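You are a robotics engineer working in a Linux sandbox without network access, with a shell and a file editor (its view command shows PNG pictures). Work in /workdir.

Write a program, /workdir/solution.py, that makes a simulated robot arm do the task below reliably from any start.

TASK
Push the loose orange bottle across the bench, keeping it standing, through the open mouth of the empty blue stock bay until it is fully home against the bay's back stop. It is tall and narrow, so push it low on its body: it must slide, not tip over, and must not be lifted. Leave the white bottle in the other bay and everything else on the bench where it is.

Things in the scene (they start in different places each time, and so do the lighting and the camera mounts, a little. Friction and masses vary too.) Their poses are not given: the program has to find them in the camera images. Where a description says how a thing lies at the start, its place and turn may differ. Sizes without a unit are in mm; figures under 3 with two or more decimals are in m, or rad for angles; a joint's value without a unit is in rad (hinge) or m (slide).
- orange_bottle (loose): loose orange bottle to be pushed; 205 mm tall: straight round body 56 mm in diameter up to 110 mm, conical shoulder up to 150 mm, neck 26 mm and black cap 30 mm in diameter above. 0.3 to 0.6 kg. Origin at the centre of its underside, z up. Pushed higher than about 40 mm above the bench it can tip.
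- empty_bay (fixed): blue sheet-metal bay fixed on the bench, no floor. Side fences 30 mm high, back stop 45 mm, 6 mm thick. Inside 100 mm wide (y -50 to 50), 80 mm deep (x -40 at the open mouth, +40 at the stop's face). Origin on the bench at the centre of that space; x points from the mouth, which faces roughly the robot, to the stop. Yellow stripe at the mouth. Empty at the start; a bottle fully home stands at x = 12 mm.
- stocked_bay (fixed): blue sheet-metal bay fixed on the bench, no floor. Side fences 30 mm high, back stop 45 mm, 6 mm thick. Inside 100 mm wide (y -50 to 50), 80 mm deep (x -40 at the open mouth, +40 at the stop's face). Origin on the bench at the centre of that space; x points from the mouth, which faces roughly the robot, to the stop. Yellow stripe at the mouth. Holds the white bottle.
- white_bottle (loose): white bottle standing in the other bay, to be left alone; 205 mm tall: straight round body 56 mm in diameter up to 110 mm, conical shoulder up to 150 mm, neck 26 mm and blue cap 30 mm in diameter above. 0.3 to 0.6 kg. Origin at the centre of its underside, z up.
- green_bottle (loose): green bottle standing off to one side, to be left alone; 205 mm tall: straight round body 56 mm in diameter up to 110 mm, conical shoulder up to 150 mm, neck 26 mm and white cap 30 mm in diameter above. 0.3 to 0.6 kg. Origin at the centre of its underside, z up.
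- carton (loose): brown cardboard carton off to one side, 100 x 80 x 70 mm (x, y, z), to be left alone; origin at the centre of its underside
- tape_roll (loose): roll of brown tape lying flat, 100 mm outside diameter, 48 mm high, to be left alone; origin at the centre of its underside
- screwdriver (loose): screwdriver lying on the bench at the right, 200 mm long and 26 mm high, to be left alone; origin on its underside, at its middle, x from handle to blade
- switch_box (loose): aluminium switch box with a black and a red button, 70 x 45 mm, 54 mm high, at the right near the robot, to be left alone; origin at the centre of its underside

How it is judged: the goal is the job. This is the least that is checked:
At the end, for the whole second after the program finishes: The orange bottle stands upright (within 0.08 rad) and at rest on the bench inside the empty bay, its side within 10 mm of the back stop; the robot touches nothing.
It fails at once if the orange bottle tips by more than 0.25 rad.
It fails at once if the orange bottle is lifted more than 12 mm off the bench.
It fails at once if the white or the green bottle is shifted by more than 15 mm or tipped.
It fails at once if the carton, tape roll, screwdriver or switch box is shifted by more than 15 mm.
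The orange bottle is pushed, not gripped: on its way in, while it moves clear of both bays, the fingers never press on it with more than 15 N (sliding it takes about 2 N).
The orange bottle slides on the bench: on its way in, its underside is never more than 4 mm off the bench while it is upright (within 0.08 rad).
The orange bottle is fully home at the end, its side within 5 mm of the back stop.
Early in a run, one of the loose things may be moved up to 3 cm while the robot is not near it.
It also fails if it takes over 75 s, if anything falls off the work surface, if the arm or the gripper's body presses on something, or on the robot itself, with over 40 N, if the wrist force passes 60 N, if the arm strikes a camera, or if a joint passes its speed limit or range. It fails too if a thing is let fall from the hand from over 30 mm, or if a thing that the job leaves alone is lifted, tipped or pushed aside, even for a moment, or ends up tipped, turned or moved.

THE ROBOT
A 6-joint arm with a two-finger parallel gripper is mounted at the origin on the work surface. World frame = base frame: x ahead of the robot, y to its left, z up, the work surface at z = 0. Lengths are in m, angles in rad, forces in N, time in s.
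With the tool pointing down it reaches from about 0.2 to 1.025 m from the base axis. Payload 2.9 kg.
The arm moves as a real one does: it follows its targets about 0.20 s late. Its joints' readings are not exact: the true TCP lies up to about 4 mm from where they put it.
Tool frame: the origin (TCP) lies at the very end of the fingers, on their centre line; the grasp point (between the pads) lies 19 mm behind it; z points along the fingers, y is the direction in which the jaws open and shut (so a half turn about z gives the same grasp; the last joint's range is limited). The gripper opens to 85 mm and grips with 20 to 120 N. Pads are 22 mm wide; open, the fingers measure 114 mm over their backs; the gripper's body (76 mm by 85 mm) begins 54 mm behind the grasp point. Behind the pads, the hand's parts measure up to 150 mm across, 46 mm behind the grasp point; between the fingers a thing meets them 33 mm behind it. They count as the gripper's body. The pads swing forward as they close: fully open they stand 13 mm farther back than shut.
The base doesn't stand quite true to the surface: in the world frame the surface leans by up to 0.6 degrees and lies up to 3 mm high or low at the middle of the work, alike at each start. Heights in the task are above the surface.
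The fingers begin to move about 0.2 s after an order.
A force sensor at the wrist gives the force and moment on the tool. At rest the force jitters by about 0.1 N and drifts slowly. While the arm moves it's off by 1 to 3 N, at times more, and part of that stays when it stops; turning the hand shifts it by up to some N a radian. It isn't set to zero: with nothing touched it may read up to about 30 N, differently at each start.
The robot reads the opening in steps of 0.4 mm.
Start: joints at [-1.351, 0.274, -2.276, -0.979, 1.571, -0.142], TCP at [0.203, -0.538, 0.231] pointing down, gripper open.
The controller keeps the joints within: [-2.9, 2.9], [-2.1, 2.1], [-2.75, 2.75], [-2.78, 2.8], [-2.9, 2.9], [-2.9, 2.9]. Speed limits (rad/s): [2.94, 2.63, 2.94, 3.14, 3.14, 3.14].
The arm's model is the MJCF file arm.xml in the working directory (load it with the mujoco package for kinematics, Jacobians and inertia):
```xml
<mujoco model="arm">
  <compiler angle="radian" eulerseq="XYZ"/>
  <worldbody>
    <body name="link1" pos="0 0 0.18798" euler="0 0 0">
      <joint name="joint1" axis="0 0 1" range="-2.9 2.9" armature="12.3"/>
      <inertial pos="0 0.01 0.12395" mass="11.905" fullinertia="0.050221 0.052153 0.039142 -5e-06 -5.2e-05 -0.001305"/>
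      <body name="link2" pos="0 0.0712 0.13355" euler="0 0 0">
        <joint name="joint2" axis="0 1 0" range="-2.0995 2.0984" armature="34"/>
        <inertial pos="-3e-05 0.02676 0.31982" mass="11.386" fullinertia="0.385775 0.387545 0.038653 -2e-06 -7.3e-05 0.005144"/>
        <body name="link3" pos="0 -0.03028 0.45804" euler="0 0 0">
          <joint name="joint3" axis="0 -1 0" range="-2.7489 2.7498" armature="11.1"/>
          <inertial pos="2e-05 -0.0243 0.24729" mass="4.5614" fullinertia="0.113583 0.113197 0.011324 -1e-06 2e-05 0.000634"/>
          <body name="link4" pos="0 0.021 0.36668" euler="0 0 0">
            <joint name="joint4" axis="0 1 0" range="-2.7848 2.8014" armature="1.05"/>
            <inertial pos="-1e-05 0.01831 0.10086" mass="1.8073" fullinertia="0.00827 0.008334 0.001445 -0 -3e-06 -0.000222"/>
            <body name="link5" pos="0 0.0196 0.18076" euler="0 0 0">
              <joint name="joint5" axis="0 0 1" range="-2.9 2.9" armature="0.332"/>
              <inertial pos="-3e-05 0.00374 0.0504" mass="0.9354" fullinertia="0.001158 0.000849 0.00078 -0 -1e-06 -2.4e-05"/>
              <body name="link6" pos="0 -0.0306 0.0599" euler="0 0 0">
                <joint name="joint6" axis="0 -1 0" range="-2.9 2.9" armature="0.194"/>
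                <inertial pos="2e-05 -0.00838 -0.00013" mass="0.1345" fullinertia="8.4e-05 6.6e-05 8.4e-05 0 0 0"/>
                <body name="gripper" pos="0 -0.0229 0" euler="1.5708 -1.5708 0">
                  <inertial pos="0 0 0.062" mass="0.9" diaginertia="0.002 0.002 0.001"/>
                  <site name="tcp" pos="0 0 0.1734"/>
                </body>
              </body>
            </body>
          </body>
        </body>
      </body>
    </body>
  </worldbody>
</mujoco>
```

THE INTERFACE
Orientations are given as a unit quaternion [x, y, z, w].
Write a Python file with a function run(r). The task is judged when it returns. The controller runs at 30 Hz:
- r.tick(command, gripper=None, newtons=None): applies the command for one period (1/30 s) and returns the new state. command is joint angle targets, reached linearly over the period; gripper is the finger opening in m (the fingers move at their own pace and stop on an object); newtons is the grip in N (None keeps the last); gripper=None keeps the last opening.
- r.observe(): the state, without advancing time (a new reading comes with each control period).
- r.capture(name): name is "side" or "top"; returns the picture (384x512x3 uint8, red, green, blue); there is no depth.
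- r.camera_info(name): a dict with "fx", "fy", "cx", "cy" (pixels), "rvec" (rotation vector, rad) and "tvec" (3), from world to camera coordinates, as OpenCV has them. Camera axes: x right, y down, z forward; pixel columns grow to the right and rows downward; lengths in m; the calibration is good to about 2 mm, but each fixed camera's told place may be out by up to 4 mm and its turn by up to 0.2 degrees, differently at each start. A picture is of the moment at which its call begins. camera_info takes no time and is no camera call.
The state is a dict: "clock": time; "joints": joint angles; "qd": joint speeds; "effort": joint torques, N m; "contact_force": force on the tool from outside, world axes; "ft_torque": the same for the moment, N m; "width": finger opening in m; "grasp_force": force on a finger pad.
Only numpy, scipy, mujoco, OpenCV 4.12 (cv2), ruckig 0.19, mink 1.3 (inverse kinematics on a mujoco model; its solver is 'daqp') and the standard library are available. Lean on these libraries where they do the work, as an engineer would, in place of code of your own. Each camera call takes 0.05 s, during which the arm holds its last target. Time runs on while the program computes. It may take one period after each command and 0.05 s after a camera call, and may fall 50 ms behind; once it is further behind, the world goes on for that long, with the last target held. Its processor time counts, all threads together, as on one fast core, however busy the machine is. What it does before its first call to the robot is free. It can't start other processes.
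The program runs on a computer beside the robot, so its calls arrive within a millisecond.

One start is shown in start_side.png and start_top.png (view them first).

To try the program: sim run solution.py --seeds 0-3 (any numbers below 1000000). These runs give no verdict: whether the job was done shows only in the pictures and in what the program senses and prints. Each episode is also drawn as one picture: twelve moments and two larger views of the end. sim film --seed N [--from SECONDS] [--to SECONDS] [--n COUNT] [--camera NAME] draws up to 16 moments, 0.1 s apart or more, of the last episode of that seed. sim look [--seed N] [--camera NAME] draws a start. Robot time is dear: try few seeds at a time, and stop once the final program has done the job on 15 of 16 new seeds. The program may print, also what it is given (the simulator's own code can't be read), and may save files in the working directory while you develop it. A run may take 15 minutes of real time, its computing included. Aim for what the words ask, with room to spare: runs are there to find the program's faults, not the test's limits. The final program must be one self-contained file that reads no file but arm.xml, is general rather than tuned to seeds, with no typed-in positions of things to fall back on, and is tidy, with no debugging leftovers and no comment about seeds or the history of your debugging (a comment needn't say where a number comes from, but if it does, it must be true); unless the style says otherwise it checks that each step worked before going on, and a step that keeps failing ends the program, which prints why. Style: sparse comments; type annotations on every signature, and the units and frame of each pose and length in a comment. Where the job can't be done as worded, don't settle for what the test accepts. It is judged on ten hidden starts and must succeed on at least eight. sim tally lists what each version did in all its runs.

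View /workdir/start_side.png

View /workdir/start_top.png

```bash
cd /workdir; ls -la; sim --help; cat arm.xml | head -5; nproc; python -c "import matplotlib; print(1)"
```

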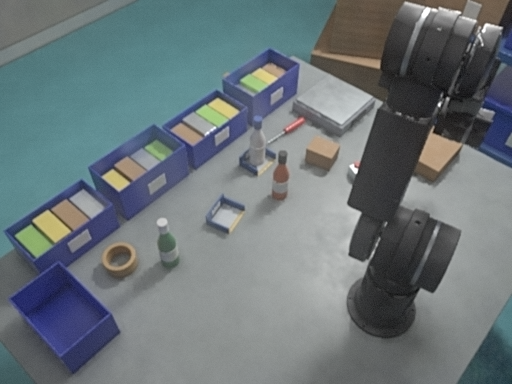

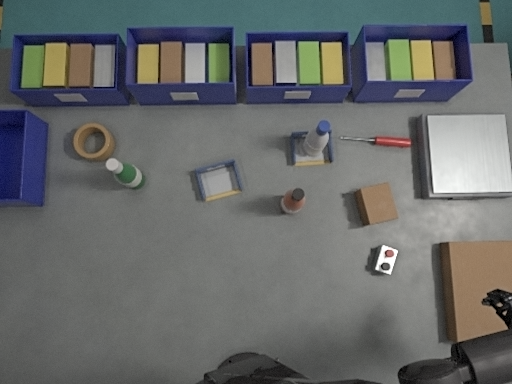

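```text
total 532
drwxr-xr-x  3 agent agent   4096 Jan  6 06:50 .
drwxr-xr-x 23 root  root    4096 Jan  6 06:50 ..
-rw-r--r--  1 agent agent   2091 Jan  1  1970 arm.xml
drwxr-xr-x  2 agent agent   4096 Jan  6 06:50 pics
-rw-r--r--  1 agent agent 275068 Jan  1  1970 start_side.png
-rw-r--r--  1 agent agent 248534 Jan  1  1970 start_top.png
usage: sim [-h] {run,look,film,tally} ...

positional arguments:
  {run,look,film,tally}

options:
  -h, --help            show this help message and exit
<mujoco model="arm">
  <compiler angle="radian" eulerseq="XYZ"/>
  <worldbody>
    <body name="link1" pos="0 0 0.18798" euler="0 0 0">
      <joint name="joint1" axis="0 0 1" range="-2.9 2.9" armature="12.3"/>
4
Traceback (most recent call last):
  File "<string>", line 1, in <module>
    import matplotlib; print(1)
    ^^^^^^^^^^^^^^^^^
ModuleNotFoundError: No module named 'matplotlib'
```

```bash
cd /workdir; sim run --help; sim look --help; sim film --help; mkdir -p data; cat > grab.py <<'E'
import numpy as np, pickle, time, os
def run(r):
    d={}
    for n in ("top","side"):
        d[n]=[r.capture(n) for _ in range(3)]; d[n+"_info"]=r.camera_info(n)
    d["s"]=r.observe()
    print(d["top_info"],d["side_info"],d["s"])
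    k=len(os.listdir("data"))
    pickle.dump(d,open(f"data/g{time.time():.3f}.pkl","wb"))
E
sim run grab.py --seeds 0-1; ls data pics
```

```text
usage: sim run [-h] [--seeds SEEDS] [--film] program

positional arguments:
  program

options:
  -h, --help     show this help message and exit
  --seeds SEEDS
  --film
usage: sim look [-h] [--seed SEED] [--camera CAMERA]

options:
  -h, --help       show this help message and exit
  --seed SEED
  --camera CAMERA
usage: sim film [-h] [--seed SEED] [--from START] [--to STOP] [--n N]
                [--camera CAMERA]

options:
  -h, --help       show this help message and exit
  --seed SEED
  --from START
  --to STOP
  --n N
  --camera CAMERA
seed 0: ran (1.6 s)
  peaks (forces smoothed over 0.04 s; joint_speed as a share of its limit): {'wrist_N': 0.02, 'joint_speed': 0.0}
  printed:
    {'fx': 425.51879419660435, 'fy': 425.51879419660435, 'cx': 256.23588603951833, 'cy': 190.08773422472265, 'rvec': array([ 2.12942603, -2.14026009,  0.19718702]), 'tvec': array([-0.03715924,  0.52815326,  1.08255004])} {'fx': 487.8586400887681, 'fy': 487.8586400887681, 'cx': 254.42258630501823, 'cy': 198.8795257245249, 'rvec': array([ 0.96736306, -2.58450602,  0.94088609]), 'tvec': array([0.37607748, 0.3121166 , 1.40646528])} {'clock': 0.3, 'joints': array([-1.35129388,  0.27429937, -2.27618833, -0.97847655,  1.5707992 ,
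           -0.142299  ]), 'qd': array([ 1.84901748e-04,  7.36004878e-04, -3.41961754e-04,  1.79184963e-04,
           -3.08574747e-04, -3.79637067e-05]), 'effort': array([ 3.39737993e-02, -5.36115593e+01,  1.99488728e+01, -9.22854315e+00,
           -6.78838065e-03, -7.02021005e-03]), 'contact_force': array([  7.3377361 ,  14.27075124, -23.93314922]), 'ft_torque': array([ 0.46194336, -0.02433212,  0.13616714]), 'grasp_force': 0.0, 'width': 0.085323}
seed 1: ran (1.6 s)
  peaks (forces smoothed over 0.04 s; joint_speed as a share of its limit): {'wrist_N': 0.02, 'joint_speed': 0.0}
  printed:
    {'fx': 425.51879419660435, 'fy': 425.51879419660435, 'cx': 256.23588603951833, 'cy': 190.08773422472265, 'rvec': array([ 2.10769367, -2.14927543,  0.20169298]), 'tvec': array([-0.01710713,  0.52665625,  1.10314954])} {'fx': 487.8586400887681, 'fy': 487.8586400887681, 'cx': 254.42258630501823, 'cy': 198.8795257245249, 'rvec': array([ 0.90975605, -2.59929213,  0.92574662]), 'tvec': array([0.39496164, 0.28909347, 1.42688696])} {'clock': 0.3, 'joints': array([-1.35130479,  0.27428908, -2.27617399, -0.97845163,  1.5708082 ,
           -0.14229396]), 'qd': array([ 3.36109035e-04, -9.36022011e-05, -3.40383607e-04, -5.27392655e-04,
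           -4.57597890e-04,  2.23439736e-04]), 'effort': array([ 3.62264022e-02, -5.36026899e+01,  1.99424424e+01, -9.21452378e+00,
           -1.01789240e-03, -8.00861200e-03]), 'contact_force': array([  2.06785628, -13.61574871,  -6.17368255]), 'ft_torque': array([ 0.02980503, -0.01193385,  0.00701108]), 'grasp_force': 0.0, 'width': 0.085323}
2 run
data:
g1799218276.396.pkl
g1799218276.453.pkl

pics:
```

```bash
cd /workdir; sim run grab.py --seeds 2-11 | grep -c ran; sim look --seed 3; ls pics data; cat > mont.py <<'E'
import pickle,glob,cv2,numpy as np
D=[pickle.load(open(f,'rb')) for f in sorted(glob.glob('data/g*.pkl'))]
for n in('top','side'):
    ims=[d[n][0][...,::-1] for d in D]
    cv2.imwrite(f'pics/m_{n}.png',np.vstack([np.hstack(ims[i:i+3]) for i in range(0,12,3)]))
for d in D:
  for n in('top','side'):
    R=cv2.Rodrigues(d[n+'_info']['rvec'])[0];print(n,(-R.T@d[n+'_info']['tvec']).round(3),end=' ')
  print(np.std(d['top'][0].astype(float)-d['top'][1]))
E
python mont.py
```

```text
10
picture: /workdir/pics/look_1.png
data:
g1799218276.396.pkl
g1799218276.453.pkl
g1799218286.734.pkl
g1799218286.769.pkl
g1799218286.780.pkl
g1799218286.797.pkl
g1799218290.102.pkl
g1799218290.105.pkl
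g1799218290.299.pkl
g1799218290.486.pkl
g1799218292.691.pkl
g1799218292.779.pkl

pics:
look_1.png
top [ 0.332 -0.028  1.158] side [-0.133  0.755  1.276] 2.786545135944111
top [ 0.317 -0.018  1.181] side [-0.134  0.77   1.29 ] 2.6452462347128196
top [ 0.34  -0.017  1.185] side [-0.154  0.777  1.276] 2.694388883936234
top [ 0.327 -0.     1.184] side [-0.138  0.773  1.312] 2.5706268841420683
top [ 0.318 -0.031  1.185] side [-0.118  0.744  1.305] 2.5698293359685667
top [ 0.326 -0.006  1.172] side [-0.15   0.767  1.295] 2.7085812348714366
top [ 0.354 -0.032  1.173] side [-0.132  0.754  1.288] 2.5366885247697875
top [ 0.315 -0.027  1.164] side [-0.151  0.75   1.295] 2.6277426951571288
top [ 0.348 -0.008  1.175] side [-0.118  0.758  1.313] 2.621885749258451
top [ 0.325 -0.019  1.184] side [-0.12   0.771  1.299] 2.7652873118227297
top [ 0.353 -0.026  1.191] side [-0.116  0.773  1.314] 2.744557070855731
top [ 0.324 -0.025  1.19 ] side [-0.127  0.754  1.317] 2.6209941052651744
```

View /workdir/pics/m_top.png

View /workdir/pics/m_side.png

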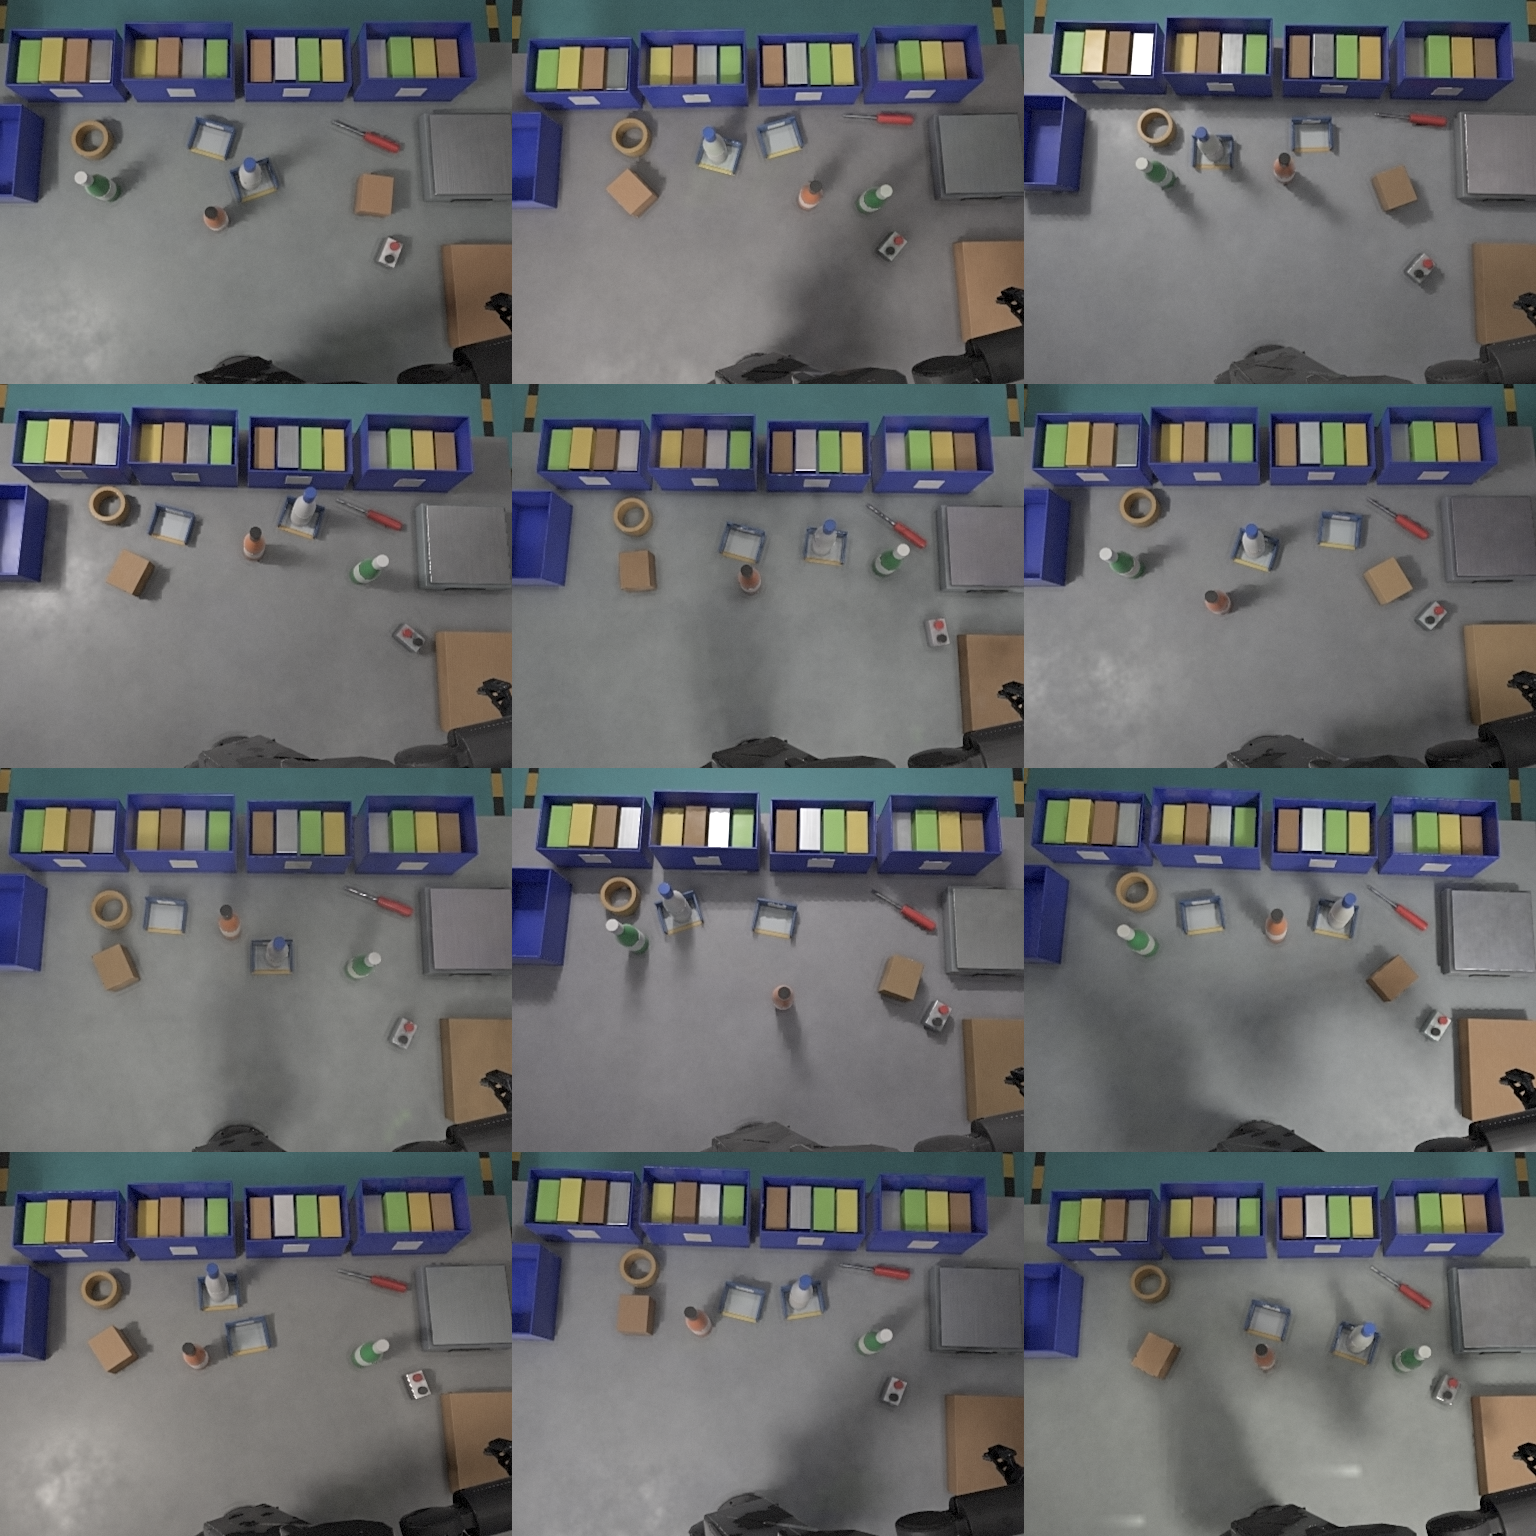

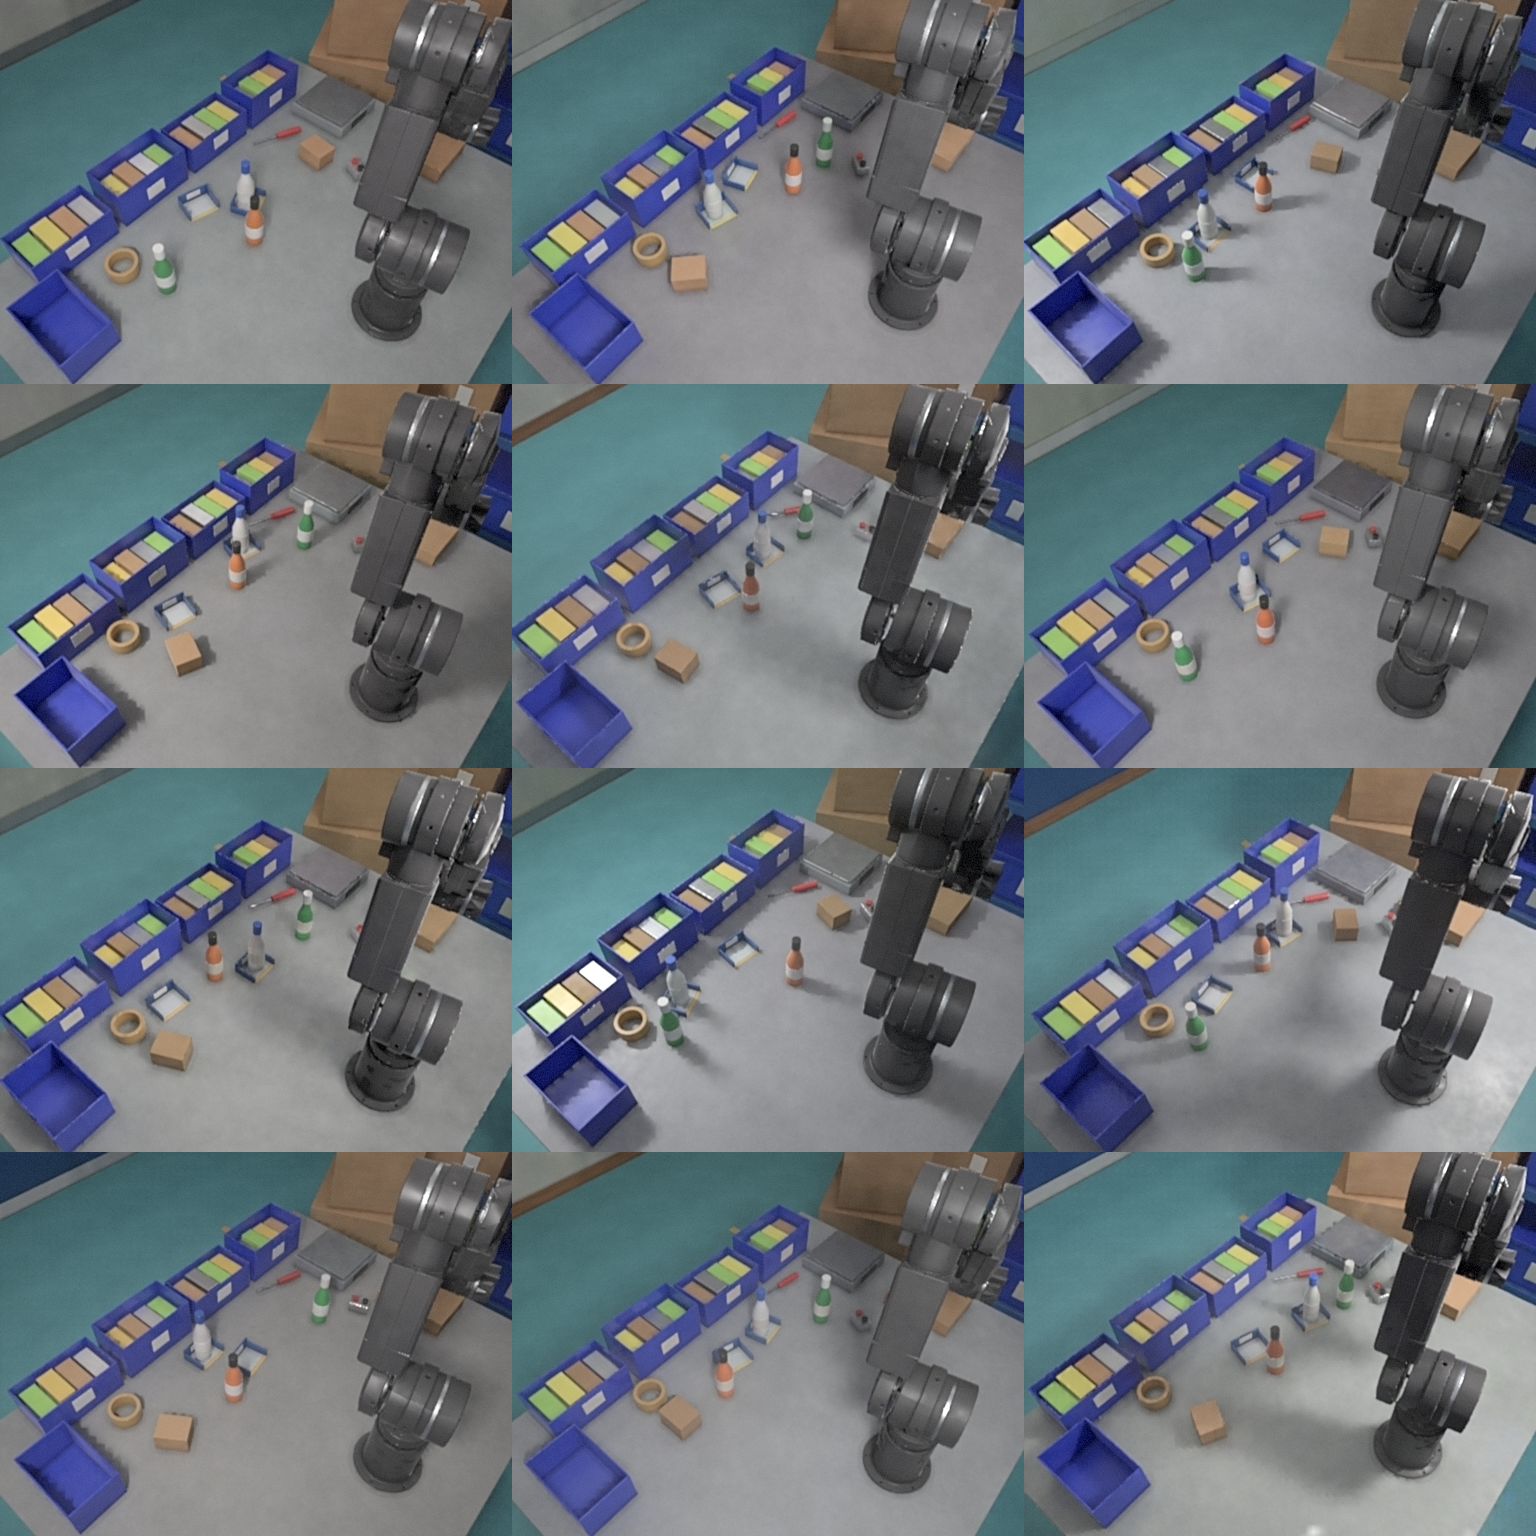

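```bash
cd /workdir; cat > mont2.py <<'E'
import pickle,glob,cv2,numpy as np
D=[pickle.load(open(f,'rb')) for f in sorted(glob.glob('data/g*.pkl'))]
rows=[]
for i in (0,6,9):
    d=D[i]
    a=np.mean(d['top'],0).astype(np.uint8)[100:240,130:310,::-1]
    b=np.mean(d['side'],0).astype(np.uint8)[130:270,130:310,::-1]
    rows.append(np.hstack([cv2.resize(x,None,fx=4,fy=4,interpolation=cv2.INTER_CUBIC) for x in (a,b)]))
cv2.imwrite('pics/z.png',np.vstack(rows))
E
python mont2.py
```

View /workdir/pics/z.png

View /workdir/pics/look_1.png

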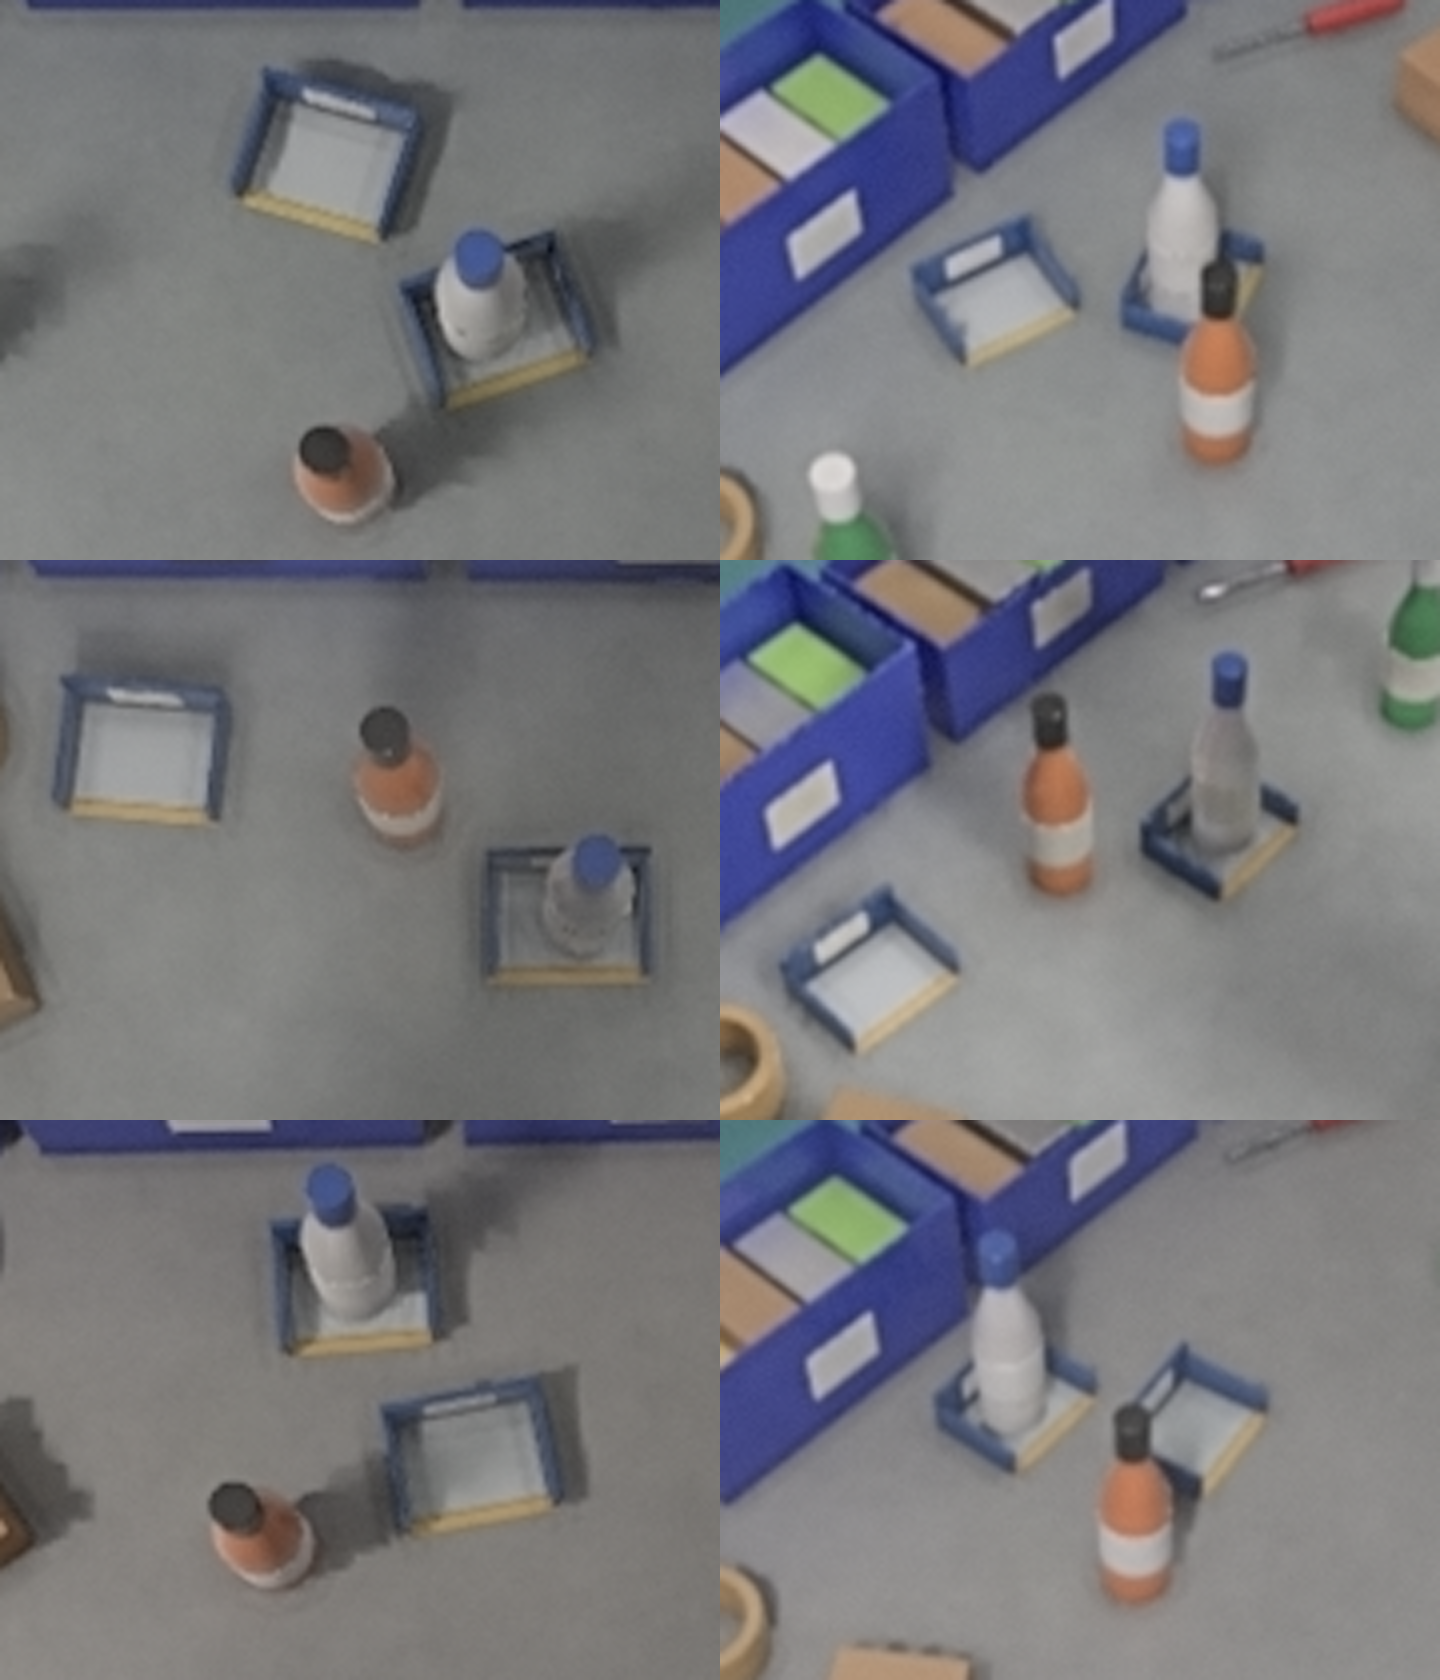

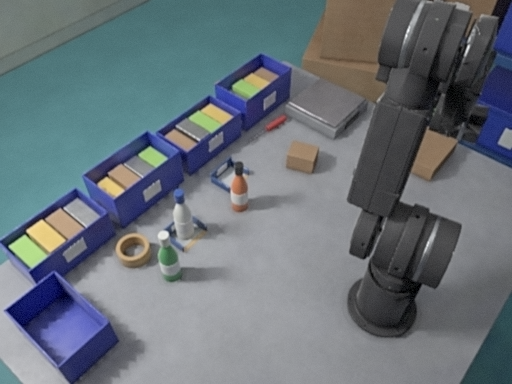

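```bash
cd /workdir; cat > col.py <<'E'
import pickle,glob,cv2,numpy as np
D=[pickle.load(open(f,'rb')) for f in sorted(glob.glob('data/g*.pkl'))]
rows=[]
for i in (0,2,4,7):
  for n,sl in(('top',np.s_[80:280,60:440]),('side',np.s_[100:300,40:420])):
    im=np.mean(D[i][n],0).astype(np.float32)
    med=np.median(im[150:330,130:330].reshape(-1,3),0);print(med)
    w=im/med; R,G,B=w[sl].transpose(2,0,1); s=R+G+B+0.15
    fs=[(R-G)/s,(G-B)/s,(B-R)/s,(G-R)/s]
    rows.append(np.hstack([np.clip(f/0.3*255,0,255) for f in fs]))
cv2.imwrite('pics/z.png',np.vstack(rows).astype(np.uint8))
E
python col.py
cat > probe.py <<'E'
import numpy as np, pickle, time
def run(r):
    q0=r.observe()["joints"].copy(); fr=[]; t0=time.time()
    def go(q,T):
        nonlocal q0
        n=int(T*30)
        for i in range(1,n+1):
            s=i/n; s=s**3*(10-15*s+6*s*s); st=r.tick(q0+(q-q0)*s)
        q0=q.copy()
        for i in range(12): r.tick(q0)
    for k in range(22):
        fr.append((r.observe()["clock"],r.capture("top")))
        for i in range(14): r.tick(q0)
    for t,f in fr[1:]:
        pass
    import cv2
    print([(round(t,1),int((cv2.GaussianBlur(np.abs(f.astype(np.float32)-g).max(2),(0,0),1.5)>25).sum())) for (t,f),(_,g) in zip(fr[1:],fr)])
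E
sim run probe.py --seeds 0-5
```

View /workdir/pics/z.png

```text
[124.666664 126.333336 124.666664]
[142.66667 144.      144.     ]
[127.666664 127.666664 129.      ]
[153.      154.66667 158.     ]
[122. 123. 122.]
[143.33333 144.66667 145.66667]
[131.66667 129.66667 132.33333]
[154.      154.33333 157.33333]
seed 0: ran (12.86 s, 0.19 s of it while the program computed)
  peaks (forces smoothed over 0.04 s; joint_speed as a share of its limit): {'wrist_N': 0.02, 'joint_speed': 0.0}
  printed:
    [(0.5, 0), (1.0, 0), (1.6, 0), (2.1, 0), (2.6, 0), (3.1, 0), (3.6, 0), (4.1, 0), (4.7, 0), (5.2, 0), (5.7, 0), (6.2, 0), (6.7, 0), (7.2, 0), (7.8, 0), (8.3, 0), (8.8, 0), (9.3, 0), (9.8, 0), (10.3, 0), (10.8, 0)]
seed 1: ran (12.85 s, 0.18 s of it while the program computed)
  peaks (forces smoothed over 0.04 s; joint_speed as a share of its limit): {'wrist_N': 0.02, 'joint_speed': 0.0}
  printed:
    [(0.5, 0), (1.0, 0), (1.6, 0), (2.1, 0), (2.6, 0), (3.1, 0), (3.6, 0), (4.1, 0), (4.7, 0), (5.2, 0), (5.7, 0), (6.2, 0), (6.7, 0), (7.2, 0), (7.8, 0), (8.3, 0), (8.8, 0), (9.3, 0), (9.8, 0), (10.3, 0), (10.8, 0)]
seed 2: ran (12.84 s, 0.17 s of it while the program computed)
  peaks (forces smoothed over 0.04 s; joint_speed as a share of its limit): {'wrist_N': 0.02, 'joint_speed': 0.0}
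  printed:
    [(0.5, 0), (1.0, 0), (1.6, 0), (2.1, 0), (2.6, 0), (3.1, 0), (3.6, 0), (4.1, 0), (4.7, 0), (5.2, 0), (5.7, 0), (6.2, 0), (6.7, 0), (7.2, 0), (7.8, 0), (8.3, 0), (8.8, 0), (9.3, 0), (9.8, 0), (10.3, 0), (10.8, 0)]
seed 3: ran (12.87 s, 0.2 s of it while the program computed)
  peaks (forces smoothed over 0.04 s; joint_speed as a share of its limit): {'wrist_N': 0.02, 'joint_speed': 0.0}
  printed:
    [(0.5, 0), (1.0, 0), (1.6, 0), (2.1, 0), (2.6, 0), (3.1, 0), (3.6, 0), (4.1, 0), (4.7, 0), (5.2, 0), (5.7, 0), (6.2, 0), (6.7, 0), (7.2, 0), (7.8, 0), (8.3, 0), (8.8, 0), (9.3, 0), (9.8, 0), (10.3, 0), (10.8, 0)]
seed 4: ran (12.86 s, 0.19 s of it while the program computed)
  peaks (forces smoothed over 0.04 s; joint_speed as a share of its limit): {'wrist_N': 0.02, 'joint_speed': 0.0}
  printed:
    [(0.5, 0), (1.0, 0), (1.6, 0), (2.1, 0), (2.6, 0), (3.1, 0), (3.6, 0), (4.1, 0), (4.7, 0), (5.2, 0), (5.7, 0), (6.2, 0), (6.7, 0), (7.2, 0), (7.8, 0), (8.3, 0), (8.8, 0), (9.3, 0), (9.8, 0), (10.3, 0), (10.8, 0)]
seed 5: ran (12.85 s, 0.18 s of it while the program computed)
  peaks (forces smoothed over 0.04 s; joint_speed as a share of its limit): {'wrist_N': 0.02, 'joint_speed': 0.0}
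  printed:
    [(0.5, 0), (1.0, 0), (1.6, 0), (2.1, 0), (2.6, 0), (3.1, 0), (3.6, 0), (4.1, 0), (4.7, 0), (5.2, 0), (5.7, 0), (6.2, 0), (6.7, 0), (7.2, 0), (7.8, 0), (8.3, 0), (8.8, 0), (9.3, 0), (9.8, 0), (10.3, 0), (10.8, 0)]
seed 0 drawn, picture: /workdir/pics/film_18_0.png
seed 1 drawn, picture: /workdir/pics/film_18_1.png
seed 2 drawn, picture: /workdir/pics/film_18_2.png
seed 3 drawn, picture: /workdir/pics/film_18_3.png
seed 4 drawn, picture: /workdir/pics/film_18_4.png
seed 5 drawn, picture: /workdir/pics/film_18_5.png
6 run
```

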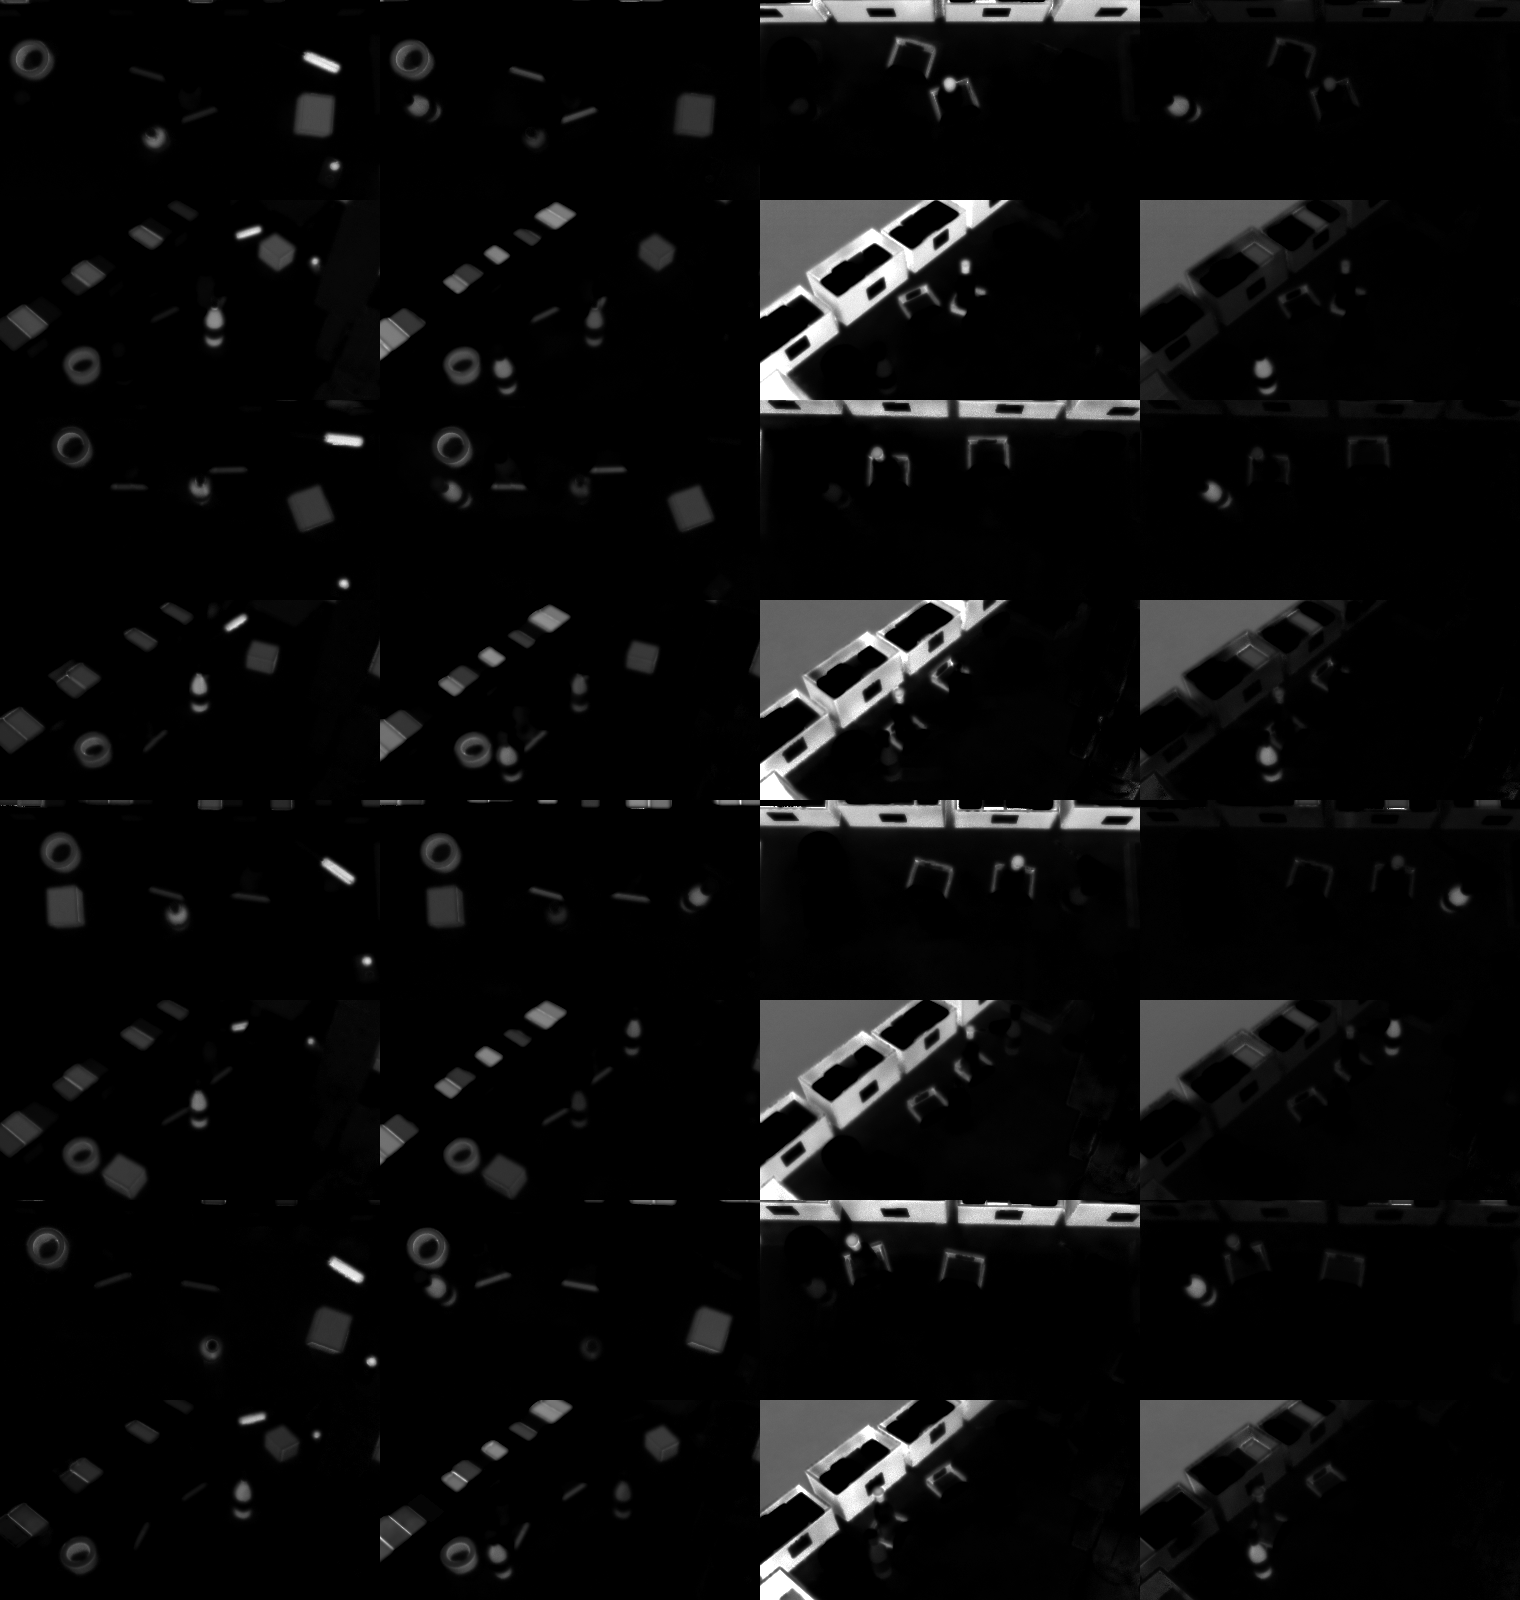

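```bash
cd /workdir; cat > probe.py <<'E'
import numpy as np, pickle, mujoco, mink
m=mujoco.MjModel.from_xml_path("arm.xml")
def ik(p,psi,th,q):
    d=np.array([np.cos(psi),np.sin(psi),0]); z=d*np.sin(th)-np.array([0,0,np.cos(th)]); y=np.array([-d[1],d[0],0])
    best=None
    for s in(1,-1):
        c=mink.Configuration(m,q.copy()); t=mink.FrameTask("tcp","site",1,.3,lm_damping=1e-2)
        t.set_target(mink.SE3.from_rotation_and_translation(mink.SO3.from_matrix(np.c_[np.cross(s*y,z),s*y,z]),np.array(p)))
        for i in range(100): c.integrate_inplace(mink.solve_ik(c,[t],1,"daqp",1e-4),1)
        e=np.linalg.norm(t.compute_error(c))+abs(c.q[5])*1e-3+abs(c.q[4]-q[4])*1e-2
        if best is None or e<best[0]: best=(e,c.q.copy())
    return best[1]
S=np.array([0,.3,-1.8,-.6,1.57,0]);F=np.array([0,.5,-1.7,1.8,-1.57,0])
Q=[np.array([-1.35,.1,-1.5,0,1.57,0]),ik([.5,0,.3],np.pi/2,.65,S),ik([.5,0.1,.3],np.pi,.65,S),ik([.5,0.1,.3],-np.pi/2,.65,S),np.array([0,.1,-1.5,0,1.57,0]),np.array([0,.1,-1.5,2.2,-1.57,0]),ik([.5,0.1,.3],0,.65,F),ik([.45,0.2,.3],-1,.65,F),np.array([-1.35,.1,-1.5,2.2,-1.57,0])]
def run(r):
    q0=r.observe()["joints"].copy(); out=[];log=[]
    for q in Q:
        n=int(max(1.5,np.abs(q-q0).max()*1.1)*30)
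        for i in range(1,n+1):
            s=i/n; s=s**3*(10-15*s+6*s*s); c=q0+(q-q0)*s; st=r.tick(c,0.036); log.append((c,st))
        q0=q.copy()
        for i in range(20): st=r.tick(q0); log.append((q0,st))
        print(q.round(2),(st["joints"]-q).round(4),st["contact_force"].round(1),st["width"])
        out.append((st,{n:(r.capture(n),r.camera_info(n)) for n in("top","side")}))
    pickle.dump((out,log),open("data/poses.pkl","wb"))
E
python -c "
import probe;print(probe.np.array(probe.Q).round(2))"
```

```text
[[-1.35  0.1  -1.5   0.    1.57  0.  ]
 [-0.43 -0.01 -2.25 -0.36  2.15  1.05]
 [ 0.03  0.24 -1.72  0.26  1.59  0.02]
 [ 0.3   0.09 -2.22 -0.51  0.95 -1.21]
 [ 0.    0.1  -1.5   0.    1.57  0.  ]
 [ 0.    0.1  -1.5   2.2  -1.57  0.  ]
 [ 0.05  0.47 -1.39  2.21 -1.54  0.04]
 [ 0.53  0.93 -0.93  2.8  -0.92  1.51]
 [-1.35  0.1  -1.5   2.2  -1.57  0.  ]]
```

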